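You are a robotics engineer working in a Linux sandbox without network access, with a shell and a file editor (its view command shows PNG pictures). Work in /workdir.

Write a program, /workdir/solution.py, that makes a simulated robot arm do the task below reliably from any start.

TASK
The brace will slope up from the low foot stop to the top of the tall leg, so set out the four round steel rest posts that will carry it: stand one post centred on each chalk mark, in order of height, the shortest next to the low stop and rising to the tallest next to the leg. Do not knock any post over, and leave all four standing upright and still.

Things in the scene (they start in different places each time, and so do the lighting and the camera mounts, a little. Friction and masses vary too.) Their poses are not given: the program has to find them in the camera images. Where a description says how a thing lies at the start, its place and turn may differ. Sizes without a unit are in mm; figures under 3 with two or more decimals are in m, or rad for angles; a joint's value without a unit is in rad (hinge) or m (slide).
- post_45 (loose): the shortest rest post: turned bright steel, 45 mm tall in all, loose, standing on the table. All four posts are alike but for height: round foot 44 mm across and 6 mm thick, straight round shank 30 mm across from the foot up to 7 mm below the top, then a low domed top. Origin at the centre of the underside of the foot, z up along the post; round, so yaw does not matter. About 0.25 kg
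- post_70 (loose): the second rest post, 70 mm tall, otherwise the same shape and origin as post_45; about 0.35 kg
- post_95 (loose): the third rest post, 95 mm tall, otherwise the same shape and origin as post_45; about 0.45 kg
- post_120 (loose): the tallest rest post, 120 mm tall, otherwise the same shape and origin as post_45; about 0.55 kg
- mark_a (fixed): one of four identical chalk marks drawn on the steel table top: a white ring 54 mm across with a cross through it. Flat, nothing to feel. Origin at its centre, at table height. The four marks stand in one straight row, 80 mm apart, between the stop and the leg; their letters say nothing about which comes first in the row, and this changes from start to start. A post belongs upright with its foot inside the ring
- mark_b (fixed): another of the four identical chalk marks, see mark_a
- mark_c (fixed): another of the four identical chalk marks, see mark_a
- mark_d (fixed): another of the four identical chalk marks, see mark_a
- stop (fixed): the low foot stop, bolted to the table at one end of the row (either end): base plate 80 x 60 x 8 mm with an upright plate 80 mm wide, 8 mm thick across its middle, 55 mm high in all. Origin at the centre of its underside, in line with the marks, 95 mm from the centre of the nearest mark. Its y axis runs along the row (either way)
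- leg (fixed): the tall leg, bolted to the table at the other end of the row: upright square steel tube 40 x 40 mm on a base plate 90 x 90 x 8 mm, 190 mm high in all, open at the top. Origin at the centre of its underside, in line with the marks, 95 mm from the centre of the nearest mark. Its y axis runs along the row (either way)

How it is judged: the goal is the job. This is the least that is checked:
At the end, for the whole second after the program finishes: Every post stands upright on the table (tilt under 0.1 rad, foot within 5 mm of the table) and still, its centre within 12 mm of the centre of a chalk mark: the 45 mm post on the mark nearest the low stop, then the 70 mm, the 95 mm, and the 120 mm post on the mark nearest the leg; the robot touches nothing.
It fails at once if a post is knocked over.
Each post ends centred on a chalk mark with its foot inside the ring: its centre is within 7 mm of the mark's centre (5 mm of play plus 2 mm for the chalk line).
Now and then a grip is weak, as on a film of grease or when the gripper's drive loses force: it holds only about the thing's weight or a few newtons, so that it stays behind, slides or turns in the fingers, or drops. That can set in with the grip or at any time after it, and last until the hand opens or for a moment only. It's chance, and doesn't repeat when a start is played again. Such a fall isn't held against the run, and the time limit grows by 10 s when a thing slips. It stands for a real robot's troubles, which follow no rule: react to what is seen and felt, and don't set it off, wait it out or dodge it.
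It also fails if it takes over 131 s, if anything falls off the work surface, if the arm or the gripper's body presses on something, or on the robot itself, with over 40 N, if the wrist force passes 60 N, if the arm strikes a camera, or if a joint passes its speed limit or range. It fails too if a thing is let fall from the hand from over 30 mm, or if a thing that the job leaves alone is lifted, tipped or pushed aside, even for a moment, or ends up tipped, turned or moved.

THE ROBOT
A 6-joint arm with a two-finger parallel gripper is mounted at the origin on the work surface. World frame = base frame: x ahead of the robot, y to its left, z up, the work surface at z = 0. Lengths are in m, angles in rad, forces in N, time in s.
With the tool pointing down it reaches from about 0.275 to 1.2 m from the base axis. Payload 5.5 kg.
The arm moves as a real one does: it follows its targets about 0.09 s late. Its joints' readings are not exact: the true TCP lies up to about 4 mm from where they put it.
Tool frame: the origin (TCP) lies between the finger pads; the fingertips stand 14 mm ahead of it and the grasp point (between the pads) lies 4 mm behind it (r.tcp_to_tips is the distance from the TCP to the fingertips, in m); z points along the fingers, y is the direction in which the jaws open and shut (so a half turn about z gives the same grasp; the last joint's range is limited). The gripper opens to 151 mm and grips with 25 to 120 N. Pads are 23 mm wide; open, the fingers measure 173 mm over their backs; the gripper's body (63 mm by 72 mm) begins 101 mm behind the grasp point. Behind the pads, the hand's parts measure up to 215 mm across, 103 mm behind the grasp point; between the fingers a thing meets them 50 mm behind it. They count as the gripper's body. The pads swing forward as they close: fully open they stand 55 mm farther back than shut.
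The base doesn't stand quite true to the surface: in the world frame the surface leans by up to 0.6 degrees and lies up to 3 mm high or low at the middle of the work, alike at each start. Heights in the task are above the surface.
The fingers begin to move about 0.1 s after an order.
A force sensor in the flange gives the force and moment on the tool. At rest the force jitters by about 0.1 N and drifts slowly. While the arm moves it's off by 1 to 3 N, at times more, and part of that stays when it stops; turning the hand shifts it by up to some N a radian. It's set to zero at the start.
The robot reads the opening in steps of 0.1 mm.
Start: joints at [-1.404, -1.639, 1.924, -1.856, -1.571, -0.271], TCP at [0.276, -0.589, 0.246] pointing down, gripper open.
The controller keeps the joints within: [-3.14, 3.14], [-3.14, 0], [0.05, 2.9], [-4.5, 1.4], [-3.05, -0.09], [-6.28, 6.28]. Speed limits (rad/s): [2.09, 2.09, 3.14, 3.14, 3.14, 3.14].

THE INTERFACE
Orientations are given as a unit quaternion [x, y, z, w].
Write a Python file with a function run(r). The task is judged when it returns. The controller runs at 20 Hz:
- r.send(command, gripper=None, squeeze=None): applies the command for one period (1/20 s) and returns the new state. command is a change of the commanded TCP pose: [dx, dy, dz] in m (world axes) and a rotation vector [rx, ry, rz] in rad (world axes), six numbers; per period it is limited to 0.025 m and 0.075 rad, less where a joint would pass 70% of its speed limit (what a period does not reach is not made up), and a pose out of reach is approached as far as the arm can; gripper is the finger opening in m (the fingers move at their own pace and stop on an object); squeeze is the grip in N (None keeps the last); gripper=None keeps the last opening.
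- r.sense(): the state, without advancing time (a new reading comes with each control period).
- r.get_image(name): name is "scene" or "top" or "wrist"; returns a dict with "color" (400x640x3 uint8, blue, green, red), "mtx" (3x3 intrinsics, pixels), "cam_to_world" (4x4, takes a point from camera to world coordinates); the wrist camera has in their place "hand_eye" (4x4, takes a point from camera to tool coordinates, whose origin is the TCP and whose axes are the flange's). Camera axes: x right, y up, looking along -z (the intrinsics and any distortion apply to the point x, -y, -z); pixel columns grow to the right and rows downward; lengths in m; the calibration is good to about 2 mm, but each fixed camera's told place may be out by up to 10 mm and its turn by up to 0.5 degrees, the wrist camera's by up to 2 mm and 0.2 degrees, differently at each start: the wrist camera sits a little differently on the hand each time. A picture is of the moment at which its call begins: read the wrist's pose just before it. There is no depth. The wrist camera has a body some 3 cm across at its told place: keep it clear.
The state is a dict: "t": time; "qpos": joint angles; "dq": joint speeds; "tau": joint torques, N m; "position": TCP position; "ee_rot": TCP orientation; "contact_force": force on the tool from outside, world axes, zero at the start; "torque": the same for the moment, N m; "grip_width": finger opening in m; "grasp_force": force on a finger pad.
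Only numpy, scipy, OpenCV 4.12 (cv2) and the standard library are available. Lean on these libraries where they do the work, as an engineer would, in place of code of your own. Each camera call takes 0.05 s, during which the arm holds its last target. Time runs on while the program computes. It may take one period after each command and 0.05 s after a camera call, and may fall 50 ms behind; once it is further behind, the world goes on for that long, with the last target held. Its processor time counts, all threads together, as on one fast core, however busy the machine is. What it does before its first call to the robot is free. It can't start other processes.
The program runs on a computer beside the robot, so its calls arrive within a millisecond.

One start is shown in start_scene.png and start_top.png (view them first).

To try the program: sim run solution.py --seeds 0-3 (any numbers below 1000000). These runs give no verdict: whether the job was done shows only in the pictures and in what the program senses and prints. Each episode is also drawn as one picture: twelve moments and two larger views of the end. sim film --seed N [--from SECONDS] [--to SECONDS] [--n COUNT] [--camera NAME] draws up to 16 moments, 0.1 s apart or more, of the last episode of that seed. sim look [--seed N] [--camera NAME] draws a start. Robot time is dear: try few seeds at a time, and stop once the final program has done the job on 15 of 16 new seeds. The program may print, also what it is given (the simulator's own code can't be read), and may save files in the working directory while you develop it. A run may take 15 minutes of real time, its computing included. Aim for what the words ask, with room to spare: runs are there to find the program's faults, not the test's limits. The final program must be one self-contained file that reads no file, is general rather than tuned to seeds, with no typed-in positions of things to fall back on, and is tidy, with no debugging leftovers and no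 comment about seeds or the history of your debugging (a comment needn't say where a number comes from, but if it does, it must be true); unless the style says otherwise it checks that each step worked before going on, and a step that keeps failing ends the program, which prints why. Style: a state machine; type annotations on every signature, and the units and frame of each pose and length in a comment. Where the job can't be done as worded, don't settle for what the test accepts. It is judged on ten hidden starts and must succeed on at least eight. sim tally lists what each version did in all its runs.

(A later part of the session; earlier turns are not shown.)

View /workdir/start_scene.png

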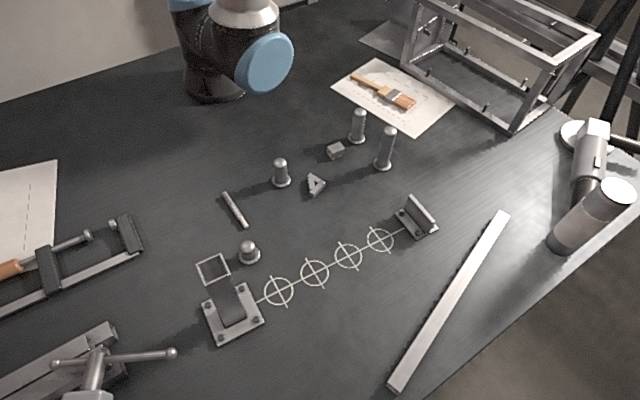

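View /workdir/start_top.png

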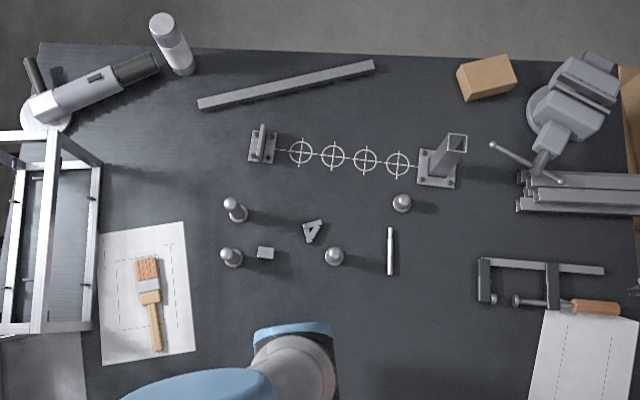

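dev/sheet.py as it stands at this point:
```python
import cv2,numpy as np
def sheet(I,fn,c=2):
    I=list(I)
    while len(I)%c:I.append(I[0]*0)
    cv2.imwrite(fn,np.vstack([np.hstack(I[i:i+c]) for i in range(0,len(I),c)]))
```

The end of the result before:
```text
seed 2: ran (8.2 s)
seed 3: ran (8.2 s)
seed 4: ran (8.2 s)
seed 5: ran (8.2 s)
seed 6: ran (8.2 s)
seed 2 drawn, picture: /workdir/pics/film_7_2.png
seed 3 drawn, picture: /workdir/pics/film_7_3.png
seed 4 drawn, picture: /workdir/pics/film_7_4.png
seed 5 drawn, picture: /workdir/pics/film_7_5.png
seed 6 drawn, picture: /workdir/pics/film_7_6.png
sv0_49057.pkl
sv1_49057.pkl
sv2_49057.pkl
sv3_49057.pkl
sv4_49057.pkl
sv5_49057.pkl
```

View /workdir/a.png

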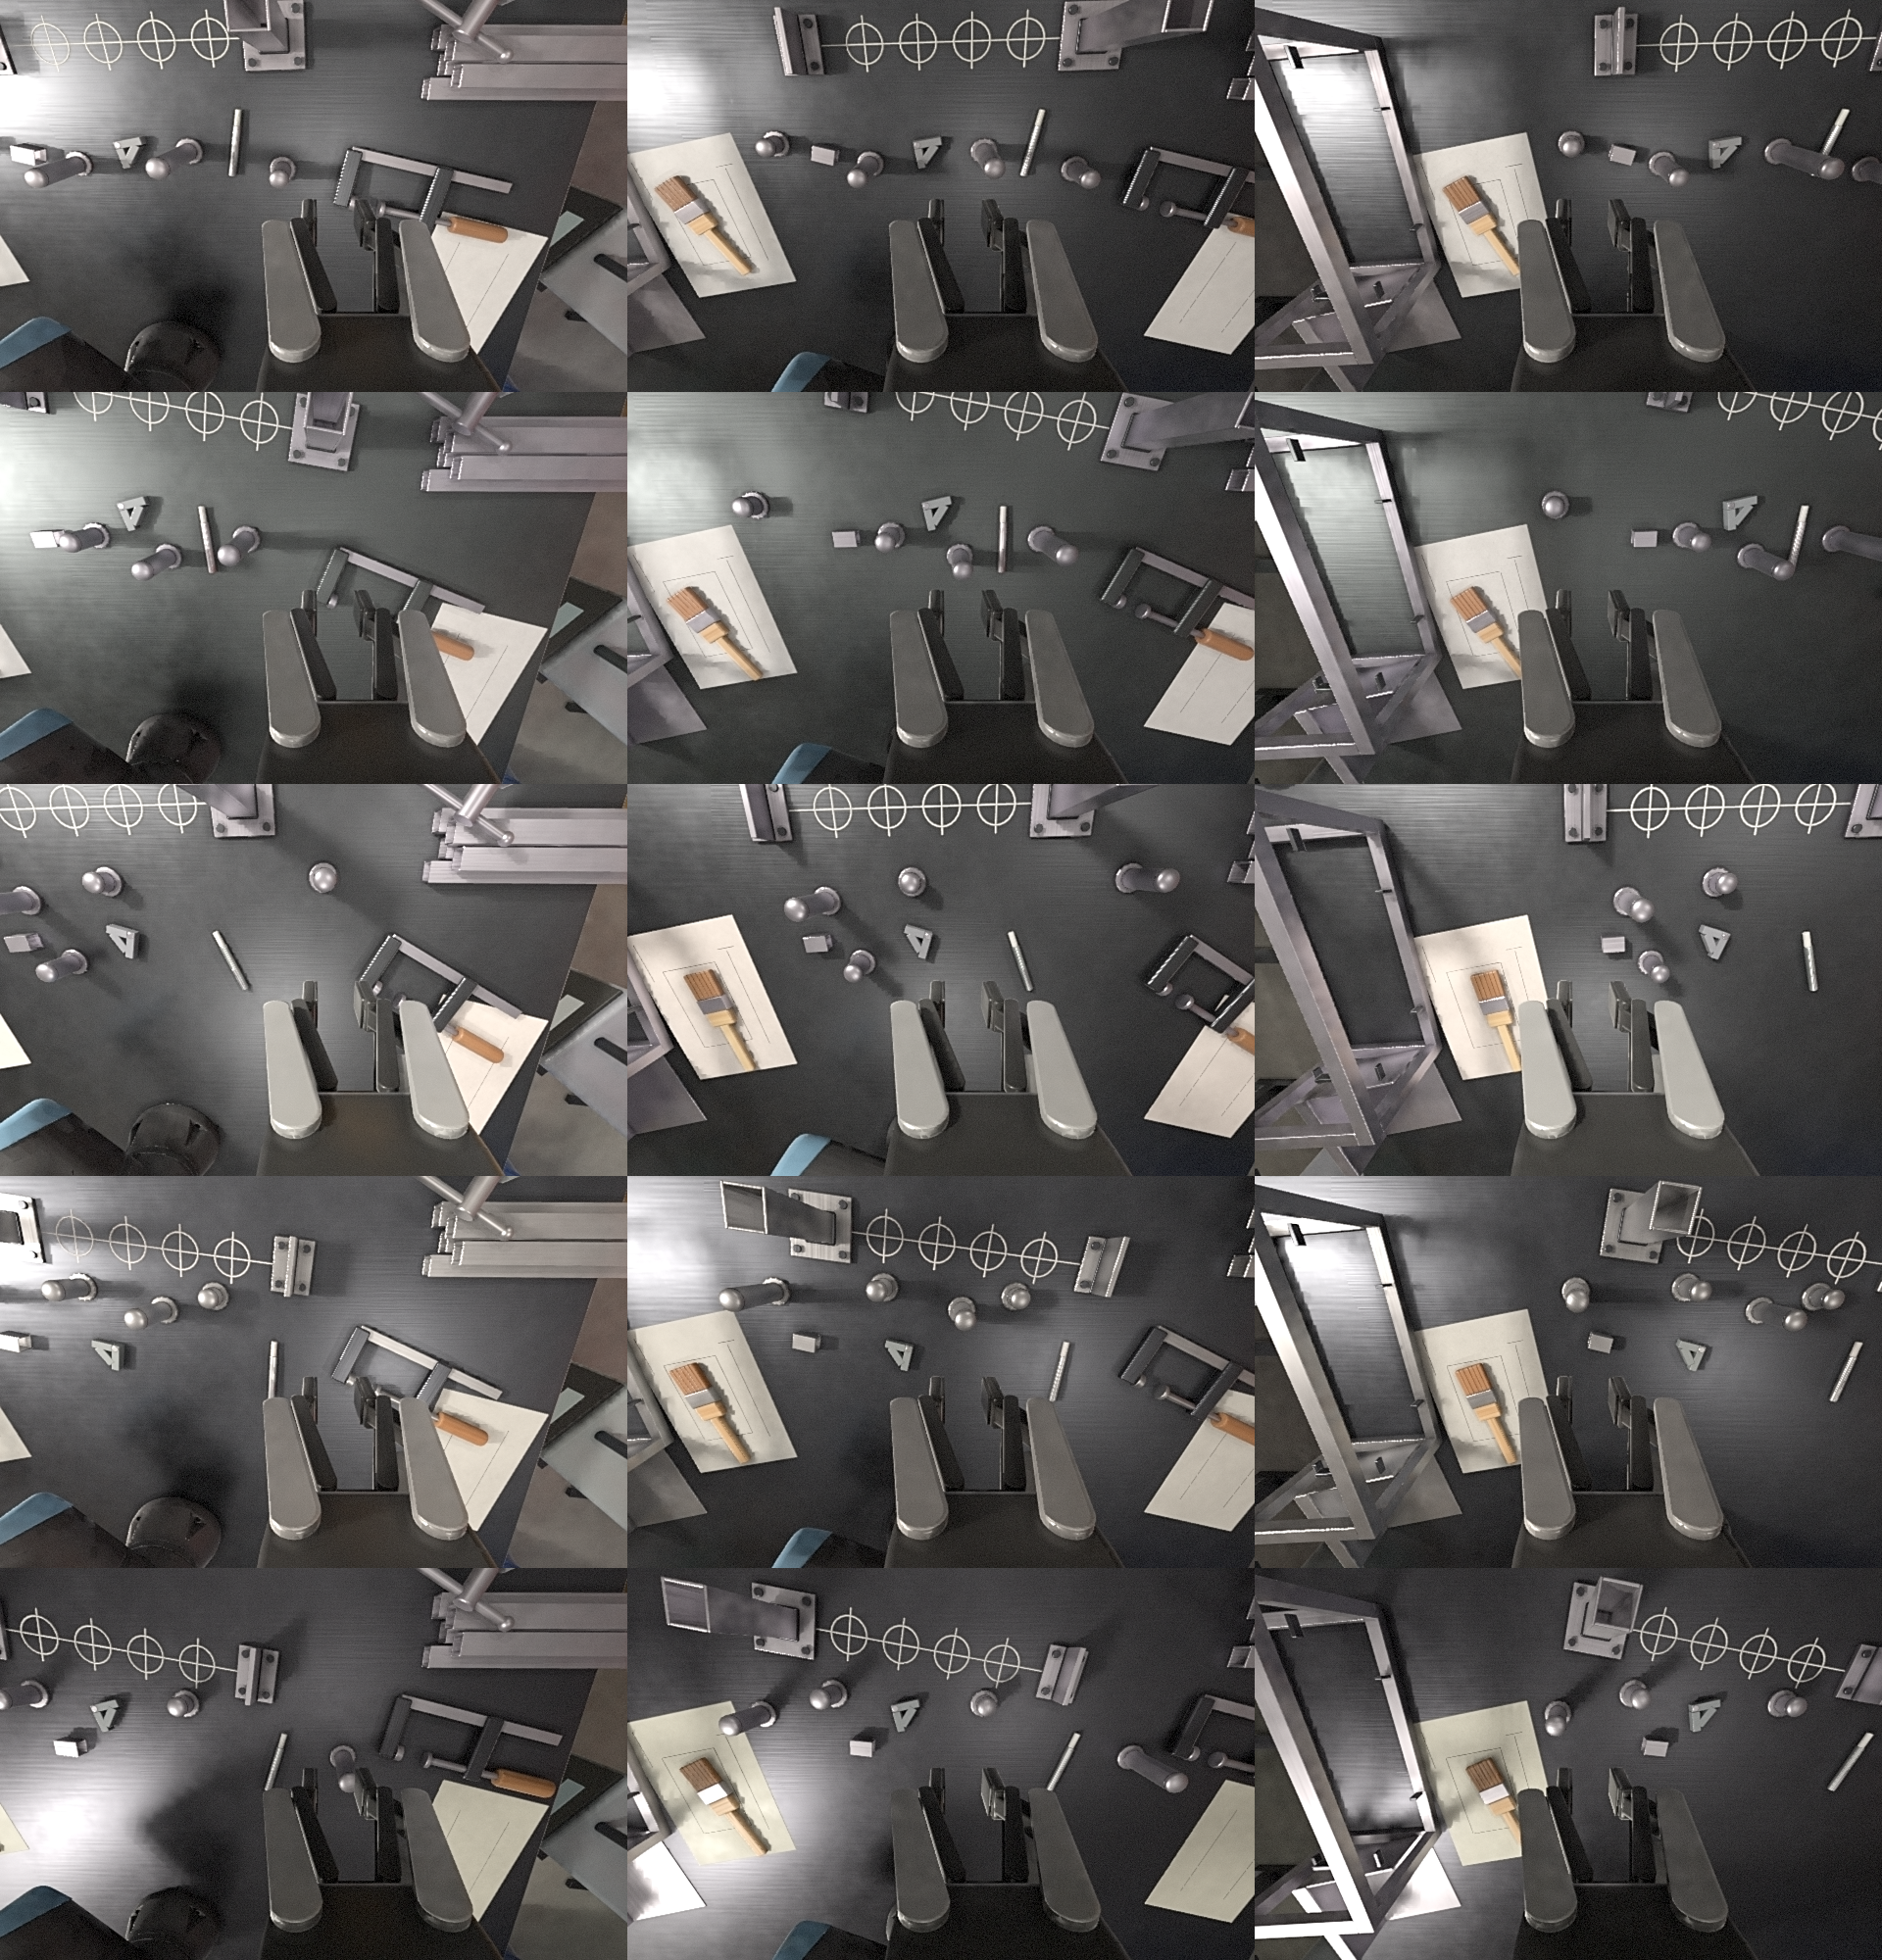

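```bash
cd /workdir; cat > dev/p1.py <<'E'
import pickle,glob,sys,time,cv2,numpy as np
sys.path.insert(0,'dev');from sheet import *
X0,X1,Y0,Y1,RES=.28,.80,-.50,.44,.002
def P(d):
    return d['mtx']@np.diag([1,-1,-1.])@np.linalg.inv(d['cam_to_world'])[:3]
def ortho(d,img,z,interp=cv2.INTER_LINEAR):
    G=np.array([[0,RES,X0],[RES,0,Y0],[0,0,z],[0,0,1]])
    return cv2.warpPerspective(img,P(d)@G,(int((Y1-Y0)/RES),int((X1-X0)/RES)),flags=interp|cv2.WARP_INVERSE_MAP)
out=[]
for f in sorted(glob.glob('data/sv*')):
    V=pickle.load(open(f,'rb'))
    O=[];E=[]
    for d in V[2:7]:
        m=np.ones((400,640),np.float32);m[200:,255:490]=0
        g=np.log(cv2.GaussianBlur(cv2.cvtColor(d['color'],6).astype(np.float32),(0,0),.8)+20)
        e=np.hypot(cv2.Sobel(g,5,1,0),cv2.Sobel(g,5,0,1))/8
        v=ortho(d,m,0)>.99
        O.append(np.where(v,ortho(d,cv2.cvtColor(d['color'],6),0),np.nan))
        E.append(np.where(v,cv2.dilate(ortho(d,e,0.005),np.ones((3,3))),np.nan))
    out+= [np.nan_to_num(np.nanmedian(O,0)).astype(np.uint8),np.clip(np.nan_to_num(np.nanmedian(E,0))*1500,0,255).astype(np.uint8),ortho(V[0],cv2.cvtColor(V[0]['color'],6),0)]
sheet([o[::-1,::-1] for o in out],'a.png',3)
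d=pickle.load(open(glob.glob('data/sv0*')[0],'rb'))
cv2.imwrite('b.png',np.vstack([cv2.resize(d[7]['color'][0:130,180:500],None,fx=4,fy=4,interpolation=2),cv2.resize(d[4]['color'][20:150,100:420],None,fx=4,fy=4,interpolation=2)]))
E
python3 -W ignore dev/p1.py
```

View /workdir/a.png

View /workdir/b.png

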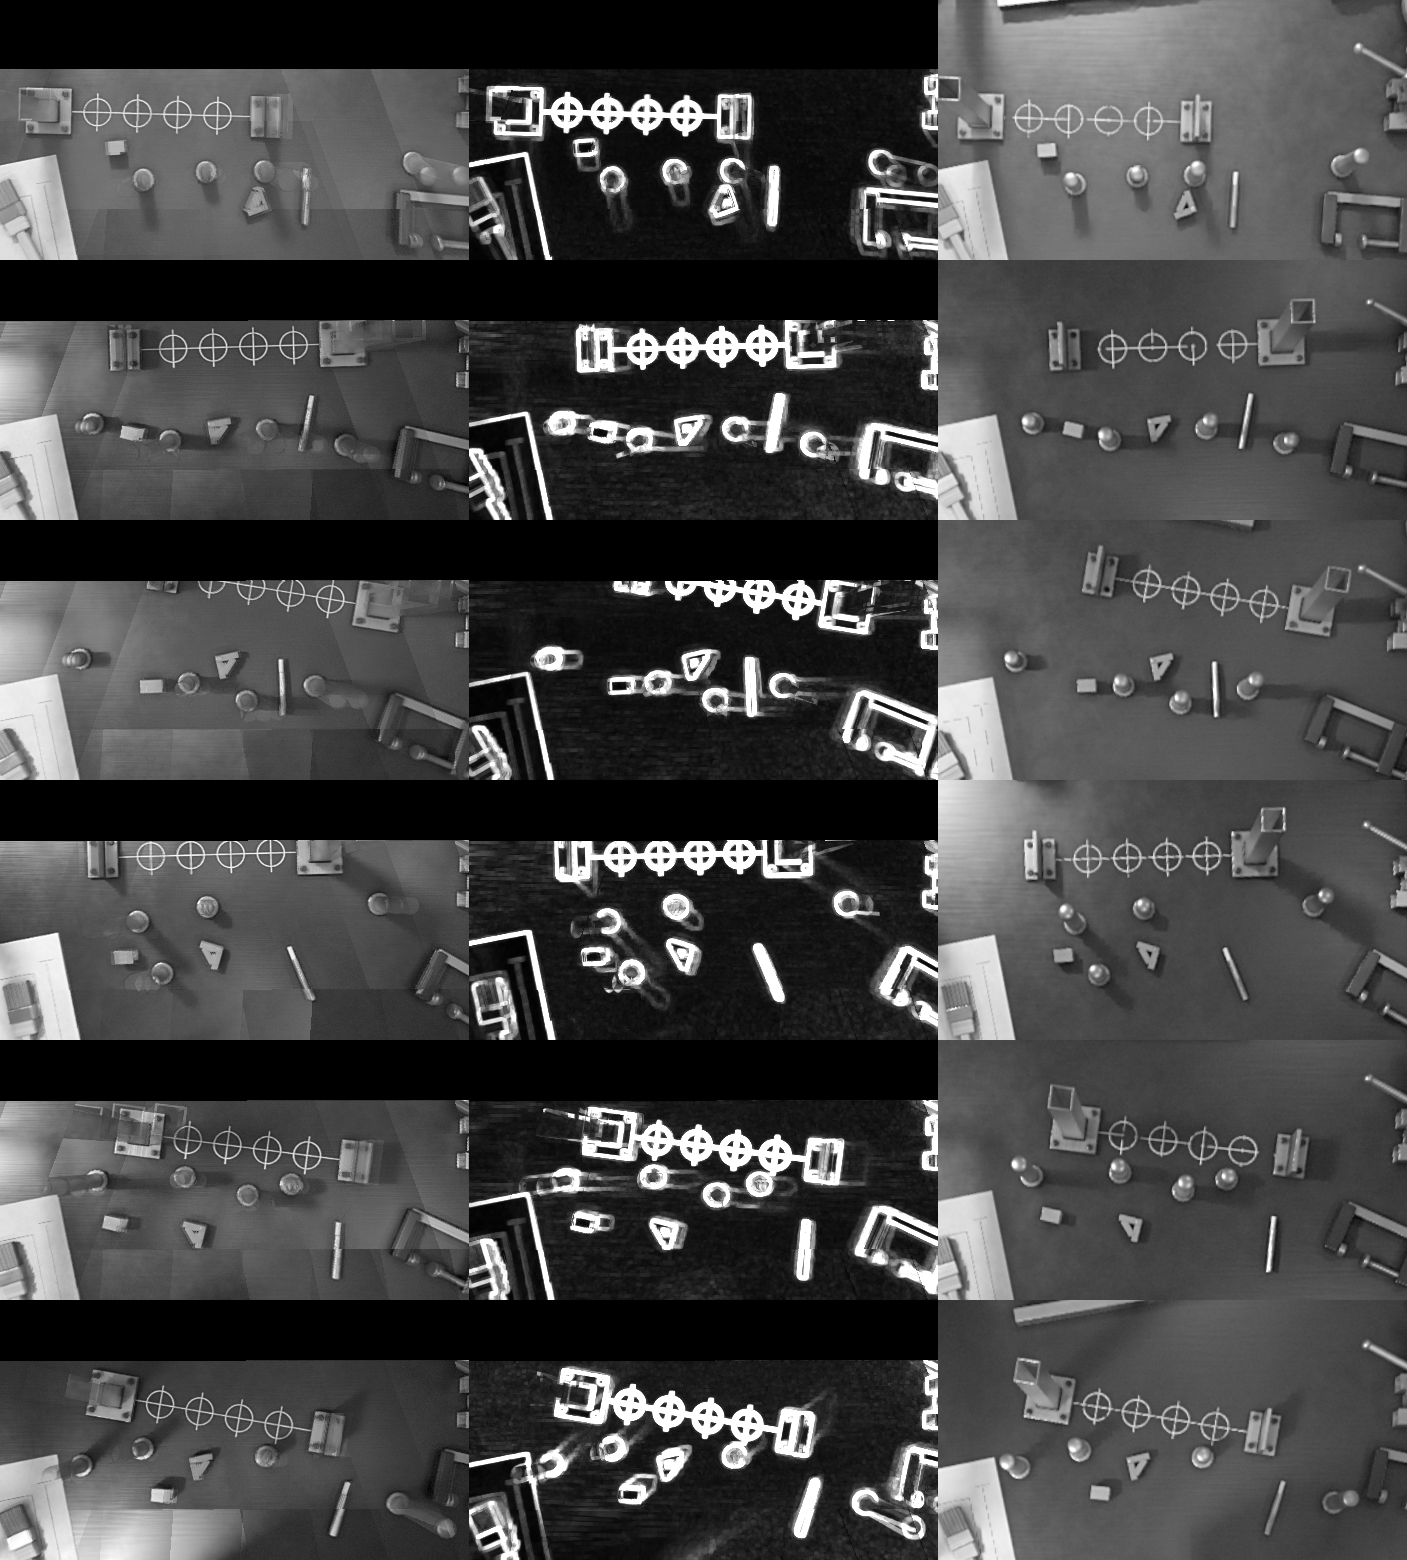

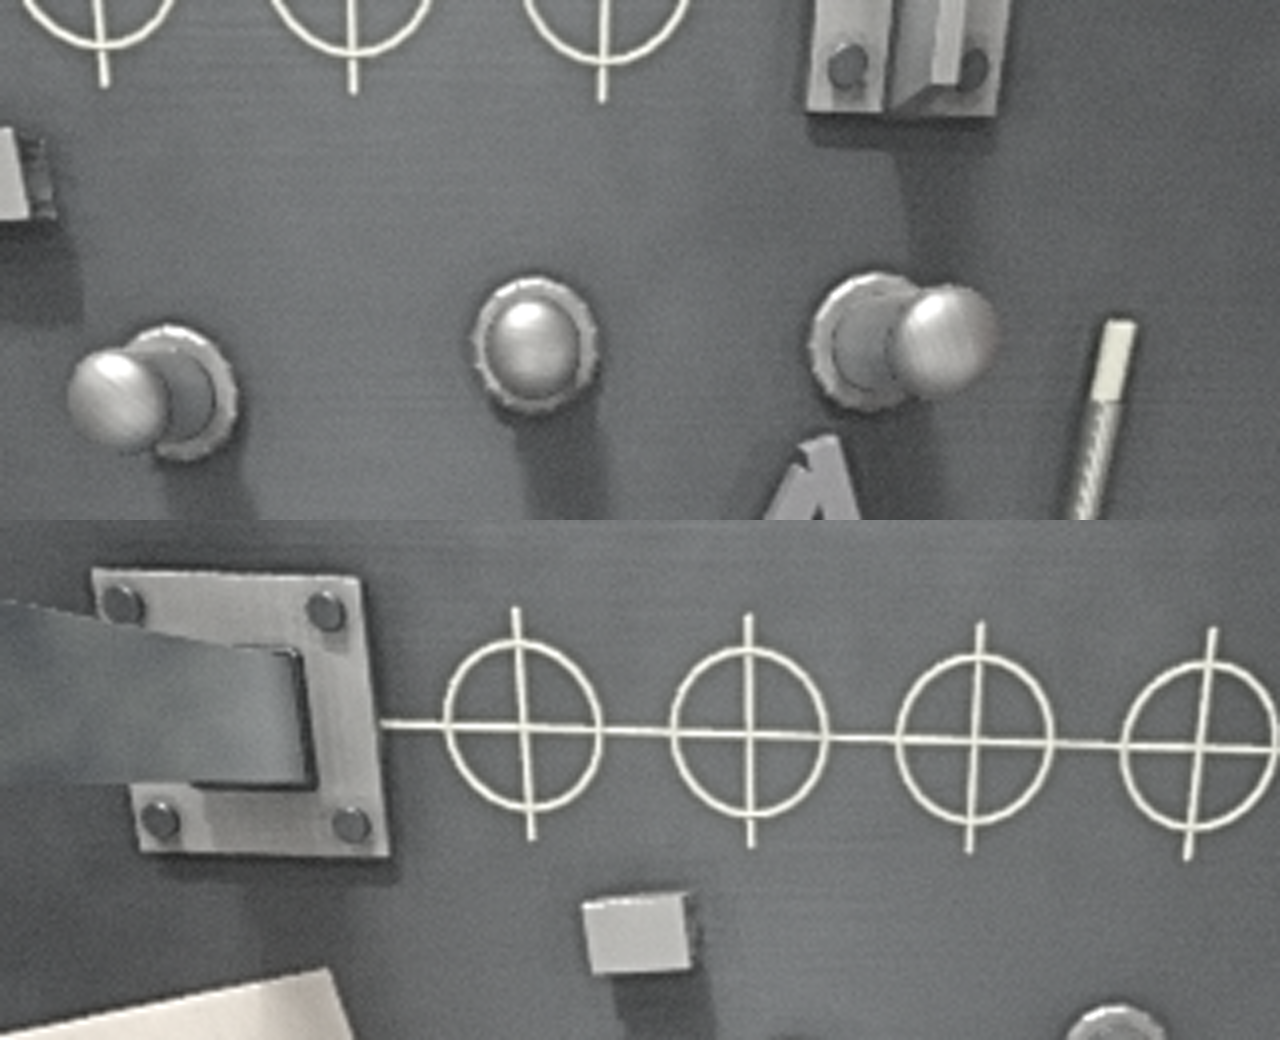

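```bash
cd /workdir; cat > dev/part1.py <<'E'
"""Stand four rest posts on their chalk marks, rising from the foot stop to the leg.

The wrist camera surveys the table, and models of the row and the posts are fitted
to the pictures.  Each post, tallest first, is then carried round the other things
just above the table, lined up with its ring by eye, set down by feel and checked.
When the grip is felt to fail, the post is let stand, found again and gripped anew.

Units are m, rad, N and s.  "World" is the robot's base frame and "tool" the TCP
frame.  The hand always points down; its yaw is the world heading of the tool's x axis.
"""
from __future__ import annotations

from dataclasses import dataclass, field
from enum import Enum, auto
from itertools import product
from typing import Any, Callable, Iterable, Sequence

import cv2
import numpy as np
from scipy import ndimage, optimize, sparse
from scipy.sparse import csgraph
from scipy.spatial.transform import Rotation

Array = np.ndarray

# The things of the job (m; heights above the table).
POST_HEIGHTS = (0.045, 0.070, 0.095, 0.120)
POST_WEIGHTS = (2.5, 3.4, 4.4, 5.4)  # N
FOOT_RADIUS, FOOT_HEIGHT = 0.022, 0.006
SHANK_RADIUS, DOME_HEIGHT = 0.015, 0.007
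RING_RADIUS = 0.026  # to the middle of the chalk line
CROSS_REACH = 0.038  # from a mark's centre to the ends of its cross
MARK_OFFSETS = 0.080 * np.array([-1.5, -0.5, 0.5, 1.5])  # along the row from its middle
FIXTURE_OFFSET = 0.215  # from the row's middle to the stop and to the leg
LEG_HALF, LEG_HEIGHT, LEG_PLATE_HALF = 0.020, 0.190, 0.045
STOP_HALF_LENGTH, STOP_HALF_WIDTH, STOP_HALF_THICKNESS, STOP_HEIGHT = 0.030, 0.040, 0.004, 0.055
PLATE_HEIGHT = 0.008

# The part of the table that is searched and mapped (m, world x and y).
MAP_CELL = 0.002
MAP_X = np.arange(0.28, 0.80, MAP_CELL)
MAP_Y = np.arange(-0.50, 0.46, MAP_CELL)
MAP_XY = np.stack(np.meshgrid(MAP_X, MAP_Y, indexing="ij"), axis=-1)

# Image evidence, in log brightness (per pixel for edges).
EDGE_SCALE = 0.03
RIDGE_SCALE = 0.10
CLUTTER_EDGE = 0.065
MIN_ROW_SCORE = 0.3
MIN_POST_SCORE = 0.3
MIN_END_CONTRAST = 0.1

UP = np.array([0.0, 0.0, 1.0])


class StepFailed(Exception):
    """A step of the job did not work; the message says why."""


# --------------------------------------------------------------------------- geometry

def heading(angle: float | Array) -> Array:
    """Horizontal unit vector(s) at the given angle(s) (rad) from world x."""
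    return np.stack([np.cos(angle), np.sin(angle), np.zeros_like(angle)], axis=-1)


def circle(radius: float, height: float, count: int = 32) -> Array:
    """Points (m) of a horizontal circle about the z axis."""
    return radius * heading(np.linspace(0, 2 * np.pi, count, endpoint=False)) + height * UP


def corners(xs: Iterable[float], ys: Iterable[float], zs: Iterable[float]) -> Array:
    """Every combination of the given coordinates (m), as points."""
    return np.array(list(product(xs, ys, zs)), dtype=float)


def shifts(reach: float, step: float) -> Array:
    """A square grid of horizontal offsets (m) about zero."""
    count = round(reach / step)
    line = step * np.arange(-count, count + 1)
    return corners(line, line, [0.0])


@dataclass
class Post:
    height: float  # m
    weight: float  # N
    base: Array  # centre of the foot's underside (m, world)


@dataclass
class Row:
    middle: Array  # on the table, between the two inner marks (m, world)
    angle: float  # world heading from the stop to the leg (rad)
    slope: float = 0.0  # rise of the table per m along the row

    def to_world(self, points: Array) -> Array:
        """From the row's frame (m; x toward the leg, z up) to the world frame (m)."""
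        axes = np.array([heading(self.angle) + self.slope * UP, heading(self.angle + np.pi / 2), UP])
        return self.middle + points @ axes

    def marks(self) -> Array:
        """The marks' centres (m, world), starting at the stop."""
        return self.to_world(corners(MARK_OFFSETS, [0.0], [0.0]))


def chalk_points(count: int = 32) -> Array:
    """Points on the four rings and crosses (m, row frame)."""
    arm = np.linspace(-CROSS_REACH, CROSS_REACH, count // 2)
    mark = np.vstack([circle(RING_RADIUS, 0.0, count), corners(arm, [0], [0]), corners([0], arm, [0])])
    return (corners(MARK_OFFSETS, [0], [0])[:, None] + mark).reshape(-1, 3)


def leg_hull(row: Row) -> Array:
    """Corners of the leg's tube (m, world)."""
    sides = np.array([-LEG_HALF, LEG_HALF])
    return row.to_world(corners(FIXTURE_OFFSET + sides, sides, [0.0, LEG_HEIGHT]))


def post_hulls(post: Post) -> list[Array]:
    """Points (m, world) whose convex hulls cover the post's foot and its shank."""
    return [post.base + np.vstack([circle(radius, 0.0), circle(radius, top)])
            for radius, top in ((FOOT_RADIUS, FOOT_HEIGHT), (SHANK_RADIUS, post.height))]


# ------------------------------------------------------------------------- perception

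class View:
    """One wrist picture, its camera's pose, and the edges and bright lines in it."""

    def __init__(self, picture: dict[str, Array], tool_to_world: Array, opening: float) -> None:
        """tool_to_world is the TCP's pose (4x4, m) and opening the jaws' (m) at the picture."""
        camera_to_world = tool_to_world @ picture["hand_eye"]
        self.eye = camera_to_world[:3, 3]  # m, world
        self.projection = picture["mtx"] @ np.diag([1.0, -1.0, -1.0]) @ np.linalg.inv(camera_to_world)[:3]
        grey = cv2.cvtColor(picture["color"], cv2.COLOR_BGR2GRAY).astype(np.float32)
        self.brightness = np.log(cv2.GaussianBlur(grey, (0, 0), 0.8) + 20)
        self.gradient = cv2.merge([cv2.Sobel(self.brightness, cv2.CV_32F, dx, 1 - dx, scale=1 / 8)
                                   for dx in (1, 0)])
        self.ridge = np.tanh((self.brightness - cv2.GaussianBlur(self.brightness, (0, 0), 2.5)) / RIDGE_SCALE)

        pad, link = opening / 2, opening / 2 + 0.036  # m, tool y
        hand = [corners((-0.013, 0.013), (side * pad, side * (pad + 0.013)), (0.016, -0.04)) for side in (-1, 1)]
        hand.append(corners((-0.03, 0.022), (-link, link), (-0.035, -0.16)))
        self.clear = np.ones_like(grey)
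        self.clear = self.without(part @ tool_to_world[:3, :3].T + tool_to_world[:3, 3] for part in hand)

    def project(self, points: Array) -> Array:
        """Pixels of points given in m, world."""
        scaled = points @ self.projection[:, :3].T + self.projection[:, 3]
        return scaled[..., :2] / np.maximum(scaled[..., 2:], 1e-3)

    def without(self, hulls: Iterable[Array]) -> Array:
        """Mask of the pixels that neither the hand nor the given hulls (m, world) cover."""
        mask = self.clear.copy()
        for hull in hulls:
            outline = cv2.convexHull(np.round(self.project(hull)).astype(np.int32))
            cv2.fillConvexPoly(mask, outline, 0.0)
            cv2.polylines(mask, [outline], True, 0.0, thickness=4)
        return mask

    def sample(self, image: Array, points: Array) -> Array:
        """Image values at a 2-D array of points (m, world); zero outside the picture."""
        return cv2.remap(image, self.project(points).astype(np.float32), None, cv2.INTER_LINEAR)

    def rectify(self, image: Array, level: float) -> Array:
        """The image laid on the map's grid at the given height (m, world z)."""
        cell_to_world = np.array([[0, MAP_CELL, MAP_X[0]], [MAP_CELL, 0, MAP_Y[0]], [0, 0, level], [0, 0, 1]])
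        return cv2.warpPerspective(image, self.projection @ cell_to_world, (len(MAP_Y), len(MAP_X)),
                                   flags=cv2.INTER_LINEAR | cv2.WARP_INVERSE_MAP)

    def edge_support(self, points: Array, tangents: Array, offsets: Array) -> tuple[Array, Array]:
        """For each offset (m) and outline point (m, world): its edge's support (-1..1), and if it is seen."""
        along = self.project(points + 1e-3 * tangents) - self.project(points)
        along /= np.linalg.norm(along, axis=1, keepdims=True) + 1e-9
        moved = offsets[:, None] + points
        gx, gy = np.moveaxis(self.sample(self.gradient, moved), -1, 0)
        excess = np.abs(gx * along[:, 1] - gy * along[:, 0]) - np.abs(gx * along[:, 0] + gy * along[:, 1])
        seen = self.sample(self.clear, moved)
        return seen * excess / (np.hypot(gx, gy) + EDGE_SCALE), seen


def maximise(score: Callable[[Array], float], start: Array, steps: Sequence[float]) -> tuple[Array, float]:
    """Climb to the nearest maximum of score, from first moves of the given sizes."""
    simplex = np.vstack([np.zeros(len(start)), np.eye(len(start))])
    result = optimize.minimize(lambda unit: -score(start + unit * steps), simplex[0], method="Nelder-Mead",
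                               options={"initial_simplex": simplex, "xatol": 0.05, "fatol": 1e-3})
    return start + result.x * steps, -result.fun


def best_shift(score: Callable[[Array], Array], reach: float) -> tuple[Array, float]:
    """The horizontal offset (m, world) within reach (m) that scores best, and its score."""
    coarse = shifts(reach, 0.001)
    fine = coarse[np.argmax(score(coarse))] + shifts(0.001, 0.0002)
    scores = score(fine)
    return fine[np.argmax(scores)], float(scores.max())


def kernel_grid(reach: float) -> Array:
    """Offsets (m) of the map cells about a centre, as complex numbers x + iy."""
    line = MAP_CELL * np.arange(-round(reach / MAP_CELL), round(reach / MAP_CELL) + 1)
    return line[:, None] + 1j * line


def ring_kernel(radius: float, cells: Array) -> Array:
    """Weights on the given cells that average over a circle of the given radius (m)."""
    weights = np.exp(-0.5 * ((np.abs(cells) - radius) / (0.6 * MAP_CELL)) ** 2)
    return weights / weights.sum()


def fuse(views: Sequence[View], images: Sequence[Array], level: float) -> Array:
    """Mean of the views' images on the map's grid at the given height (m, world z)."""
    total = sum(view.rectify(image * view.clear, level) for view, image in zip(views, images))
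    return total / (sum(view.rectify(view.clear, level) for view in views) + 0.5)


def find_row(views: Sequence[View]) -> Row:
    """Find the four chalk marks, and which way the row runs from the stop to the leg."""
    rings = cv2.filter2D(fuse(views, [view.ridge for view in views], 0.0), -1,
                         ring_kernel(RING_RADIUS, kernel_grid(0.03)))
    rings = np.sqrt(np.maximum(rings, 0))
    guesses = []
    for angle in np.radians(np.arange(0, 180, 1.0)):
        steps = MARK_OFFSETS[:, None] * heading(angle)[:2] / MAP_CELL
        total = sum(np.roll(rings, -np.round(step).astype(int), axis=(0, 1)) for step in steps)
        guesses.append((total.max(), *MAP_XY.reshape(-1, 2)[total.argmax()], angle))
    _, x, y, angle = max(guesses)

    chalk = chalk_points()

    def score(pose: Array) -> float:
        points = Row(pose[:3], pose[3], pose[4]).to_world(chalk)[None]
        seen = [view.sample(view.clear, points) for view in views]
        return np.sum([view.sample(view.ridge, points) * s for view, s in zip(views, seen)]) / (np.sum(seen) + 1)

    pose, fit = maximise(score, np.array([x, y, 0.0, angle, 0.0]), (0.001, 0.001, 0.003, 0.01, 0.01))
    if fit < MIN_ROW_SCORE:
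        raise StepFailed(f"no row of chalk marks seen (best match {fit:.2f})")
    ways = [Row(pose[:3], pose[3], pose[4]), Row(pose[:3], pose[3] + np.pi, -pose[4])]
    fits = [fixture_score(views, way) for way in ways]
    if abs(fits[0] - fits[1]) < MIN_END_CONTRAST:
        raise StepFailed("cannot tell the stop from the leg")
    return ways[int(np.argmax(fits))]


def fixture_score(views: Sequence[View], row: Row) -> float:
    """How well the outlines of the leg and the stop are seen where the row says they are."""
    rectangles = [(FIXTURE_OFFSET, LEG_HALF, LEG_HALF, LEG_HEIGHT),
                  (FIXTURE_OFFSET, LEG_PLATE_HALF, LEG_PLATE_HALF, PLATE_HEIGHT),
                  (-FIXTURE_OFFSET, STOP_HALF_LENGTH, STOP_HALF_WIDTH, PLATE_HEIGHT),
                  (-FIXTURE_OFFSET, STOP_HALF_THICKNESS, STOP_HALF_WIDTH, STOP_HEIGHT)]
    run, ends = np.linspace(-0.9, 0.9, 10), (-1, 1)
    unit = np.vstack([corners(run, ends, [0]), corners(ends, run, [0])])
    tangents = heading(row.angle + np.repeat([0, np.pi / 2], len(unit) // 2))
    scores = []
    for centre, half_length, half_width, height in rectangles:
        points = row.to_world(unit * (half_length, half_width, 0) + (centre, 0, height))
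        support, seen = np.sum([view.edge_support(points, tangents, shifts(0.002, 0.001)) for view in views],
                               axis=(0, 3))
        scores.append(np.max(support / (seen + 10)))
    return float(np.mean(scores))


def post_outline(post: Post, eye: Array) -> list[tuple[Array, Array]]:
    """Points (m, world) and tangents of the foot's, shank's and dome's outlines, seen from eye (m, world)."""
    shoulder = post.height - DOME_HEIGHT
    sight = eye - post.base
    bearing = np.arctan2(sight[1], sight[0])
    near, side = heading(bearing), heading(bearing + np.pi / 2)
    turn = np.linspace(0, 2 * np.pi, 36, endpoint=False)
    outward, around = heading(bearing + turn), heading(bearing + turn + np.pi / 2)

    # The foot's rim shows its lower edge toward the camera, and is hidden behind the shank.
    rim = FOOT_RADIUS * outward + np.outer(FOOT_HEIGHT * (0.7 - 0.2 * np.cos(turn)), UP)
    hidden_to = np.hypot(*sight[:2]) * shoulder / (sight[2] - shoulder)
    behind = np.clip(-rim @ near, 0, hidden_to)
    shown = np.linalg.norm((rim + np.outer(behind, near))[:, :2], axis=1) > SHANK_RADIUS * 1.25

    levels = np.outer(np.linspace(FOOT_HEIGHT, shoulder, 10), UP)
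    flanks = np.vstack([levels + SHANK_RADIUS * side, levels - SHANK_RADIUS * side])

    # The dome is a half ellipsoid, whose far outline rises as the view slants.
    tilt = np.arctan2(np.hypot(*sight[:2]) / SHANK_RADIUS, (sight[2] - shoulder) / DOME_HEIGHT)
    far = np.maximum(-np.cos(turn), 0)
    dome = (SHANK_RADIUS * (outward + np.outer(far * (1 - np.cos(tilt)), near))
            + np.outer(shoulder + DOME_HEIGHT * far * np.sin(tilt), UP))
    return [(post.base + rim[shown], around[shown]),
            (post.base + flanks, np.tile(UP, (len(flanks), 1))),
            (post.base + dome, around)]


def post_scorer(views: Sequence[View], post: Post) -> Callable[[Array], Array]:
    """A function that scores (-1..1) the post's outline moved by each of some offsets (m, world)."""
    outlines = [[np.vstack(items) for items in zip(*post_outline(post, view.eye))] for view in views]

    def score(offsets: Array) -> Array:
        support, seen = sum(np.sum(view.edge_support(*outline, offsets), axis=2)
                            for view, outline in zip(views, outlines))
        return support / (seen + 10)

    return score


def foot_candidates(views: Sequence[View], level: float, count: int = 20) -> Array:
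    """The places (m, world) on the table at the given height (m) that look most like a round foot."""
    cells = kernel_grid(0.026)
    kernel = ring_kernel(FOOT_RADIUS, cells) * np.exp(2j * np.angle(cells))
    total, seen = 0.0, 0.5
    for view in views:
        flat = view.rectify(view.brightness, level + FOOT_HEIGHT)
        clear = cv2.erode(view.rectify(view.clear, level + FOOT_HEIGHT), np.ones((3, 3)))
        gradient = (cv2.Sobel(flat, cv2.CV_32F, 0, 1) + 1j * cv2.Sobel(flat, cv2.CV_32F, 1, 0)) / 8
        total = total + clear * gradient ** 2 / (np.abs(gradient) ** 2 + EDGE_SCALE ** 2)
        seen = seen + clear
    direction = total / seen
    roundness = cv2.filter2D(direction.real, -1, kernel.real) + cv2.filter2D(direction.imag, -1, kernel.imag)
    peaks = roundness == ndimage.maximum_filter(roundness, size=21)
    places = MAP_XY[peaks][np.argsort(-roundness[peaks])[:count]]
    return np.column_stack([places, np.full(len(places), level)])


def find_posts(views: Sequence[View], level: float) -> list[Post]:
    """Find the four posts, shortest first, on the table at about the given height (m, world z)."""
    places = foot_candidates(views, level)
    nearby = shifts(0.003, 0.0015)
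    scores = np.array([[post_scorer(views, Post(height, 0.0, place))(nearby) for place in places]
                       for height in POST_HEIGHTS])
    posts = []
    for kind, place in zip(*optimize.linear_sum_assignment(scores.max(axis=2), maximize=True)):
        post = Post(POST_HEIGHTS[kind], POST_WEIGHTS[kind], places[place] + nearby[scores[kind, place].argmax()])
        score = post_scorer(views, post)
        offset, fit = maximise(lambda move: score(move[None])[0], np.zeros(3), (0.001, 0.001, 0.002))
        if fit < MIN_POST_SCORE:
            raise StepFailed(f"the {post.height * 1e3:.0f} mm post is not seen standing (best match {fit:.2f})")
        post.base = post.base + offset
        posts.append(post)
    return posts


def locate_row(view: View, row: Row, posts: Sequence[Post], index: int) -> tuple[Array, float]:
    """Where one mark (m, world) appears in a view, judged by it and its neighbours, and how well."""
    mark = row.marks()[index]
    chalk = row.to_world(chalk_points(64))
    mask = view.without([leg_hull(row), *(hull for post in posts for hull in post_hulls(post))])
    chalk = chalk[(np.linalg.norm(chalk - mark, axis=1) < 0.12) & (view.sample(mask, chalk[None])[0] > 0.99)]
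    if len(chalk) < 10:
        return mark, 0.0
    offset, fit = best_shift(lambda moves: view.sample(view.ridge * mask, moves[:, None] + chalk).mean(axis=1), 0.008)
    return mark + offset, fit


def map_clutter(views: Sequence[View], row: Row, posts: Sequence[Post]) -> Array:
    """Map cells not known to be bare table, leaving out the posts and the chalk."""
    known = [leg_hull(row), *(hull for post in posts for hull in post_hulls(post))]
    level = row.middle[2] + 0.005
    edged = np.zeros(MAP_XY.shape[:2])
    seen = np.zeros_like(edged)
    for view in views:
        shown = cv2.erode(view.rectify(view.without(known), level), np.ones((3, 3))) > 0.99
        edges = cv2.dilate(view.rectify(np.linalg.norm(view.gradient, axis=2), level), np.ones((3, 3)))
        edged += shown & (edges > CLUTTER_EDGE)
        seen += shown
    clutter = edged >= seen / 2
    for post in posts:
        clutter &= np.linalg.norm(MAP_XY - post.base[:2], axis=2) > FOOT_RADIUS + 0.008
    along, across = (np.abs((MAP_XY - row.middle[:2]) @ heading(row.angle + turn)[:2]) for turn in (0, np.pi / 2))
    clutter &= (along > FIXTURE_OFFSET - LEG_PLATE_HALF) | (across > CROSS_REACH + 0.009)
    pieces, _ = ndimage.label(clutter, np.ones((3, 3)))
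    clutter &= np.bincount(pieces.ravel())[pieces] >= 20
    return ndimage.binary_fill_holes(clutter & (seen > 0)) | (clutter & (seen == 0))

E
cat > dev/t1.py <<'E'
import pickle,glob,sys,time,cv2,numpy as np
sys.path.insert(0,'dev');from sheet import *
from part1 import *
np.set_printoptions(precision=4,suppress=True,linewidth=150)
out=[];cr=[]
for f in sorted(glob.glob('data/sv*')):
    D=pickle.load(open(f,'rb'))[2:]
    t=time.time()
    V=[View(d,d['cam_to_world']@np.linalg.inv(d['hand_eye']),d['state']['grip_width']) for d in D]
    row=find_row(V);t1=time.time();posts=find_posts(V,row.middle[2]);t2=time.time();cl=map_clutter(V,row,posts)
    print(f,row,np.array([t1-t,t2-t1,time.time()-t2]),fixture_score(V,row),fixture_score(V,Row(row.middle,row.angle+np.pi)))
    for p in posts: print('  ',p.base,np.array([post_scorer(V,Post(h,0,p.base))(shifts(.002,.001)).max() for h in POST_HEIGHTS]))
    print('  other',max(post_scorer(V,Post(h,0,c))(shifts(.003,.0015)).max() for h in POST_HEIGHTS for c in foot_candidates(V,row.middle[2]) if min(np.linalg.norm(c-p.base) for p in posts)>.01))
    o=cv2.cvtColor(np.clip(np.exp(fuse(V,[v.brightness for v in V],0)*1.1)-20,0,255).astype(np.uint8),8);o[cl,2]=200;out.append(o[::-1,::-1])
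    for p in posts:
        k=np.argsort([abs(v.eye[1]-p.base[1]) for v in V])[:2]
        for i in k:
            v=V[i];c=v.project(p.base+UP*p.height/2);M=np.array([[2.5,0,120-2.5*c[0]],[0,2.5,90-2.5*c[1]]])
            im=cv2.warpAffine(D[i]['color'],M,(240,180),flags=2)
            for pts,_ in post_outline(p,v.eye):
                for q in v.project(pts)*2.5+M[:,2]: cv2.circle(im,tuple(np.round(q).astype(int)),0,(0,0,255),-1)
            cr.append(im)
sheet(out,'a.png',3);sheet(cr,'b.png',8)
E
OMP_NUM_THREADS=1 python3 dev/t1.py
```

View /workdir/a.png

View /workdir/b.png

```text
data/sv0_49057.pkl Row(middle=array([ 0.5708,  0.1221, -0.0018]), angle=np.float64(1.5430166826365705), slope=np.float64(-0.005058518523966231)) [0.1004 0.2745 0.0615] 0.632581077688628 0.1934718551081896
   [ 0.4555  0.0249 -0.0009] [0.4776 0.2801 0.2711 0.2671]
   [ 0.4396  0.1504 -0.002 ] [0.3599 0.5323 0.3162 0.2932]
   [ 0.4569 -0.0903  0.0005] [0.3353 0.3405 0.5074 0.3053]
   [ 0.4747 -0.3863  0.0025] [0.3344 0.4083 0.4169 0.5793]
  other 0.2452177640915281
data/sv1_49057.pkl Row(middle=array([ 0.6249, -0.0297,  0.0004]), angle=np.float64(4.7412130663542325), slope=np.float64(0.006619721264225569)) [0.0902 0.1831 0.0387] 0.5933257411788824 0.0893168431445665
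   [ 0.4714  0.2512 -0.0027] [0.51   0.31   0.2144 0.2498]
   [ 0.43   -0.2515  0.001 ] [0.4081 0.6009 0.341  0.3335]
   [ 0.4382  0.0975 -0.0017] [0.3308 0.3905 0.5477 0.3074]
   [ 0.4604 -0.0948  0.0007] [0.3572 0.3683 0.3919 0.5957]
  other 0.2125090485246768
Traceback (most recent call last):
  File "/workdir/dev/t1.py", line 10, in <module>
    row=find_row(V);t1=time.time();posts=find_posts(V,row.middle[2]);t2=time.time();cl=map_clutter(V,row,posts)
  File "/workdir/dev/part1.py", line 242, in find_row
    raise StepFailed("cannot tell the stop from the leg")
part1.StepFailed: cannot tell the stop from the leg
```

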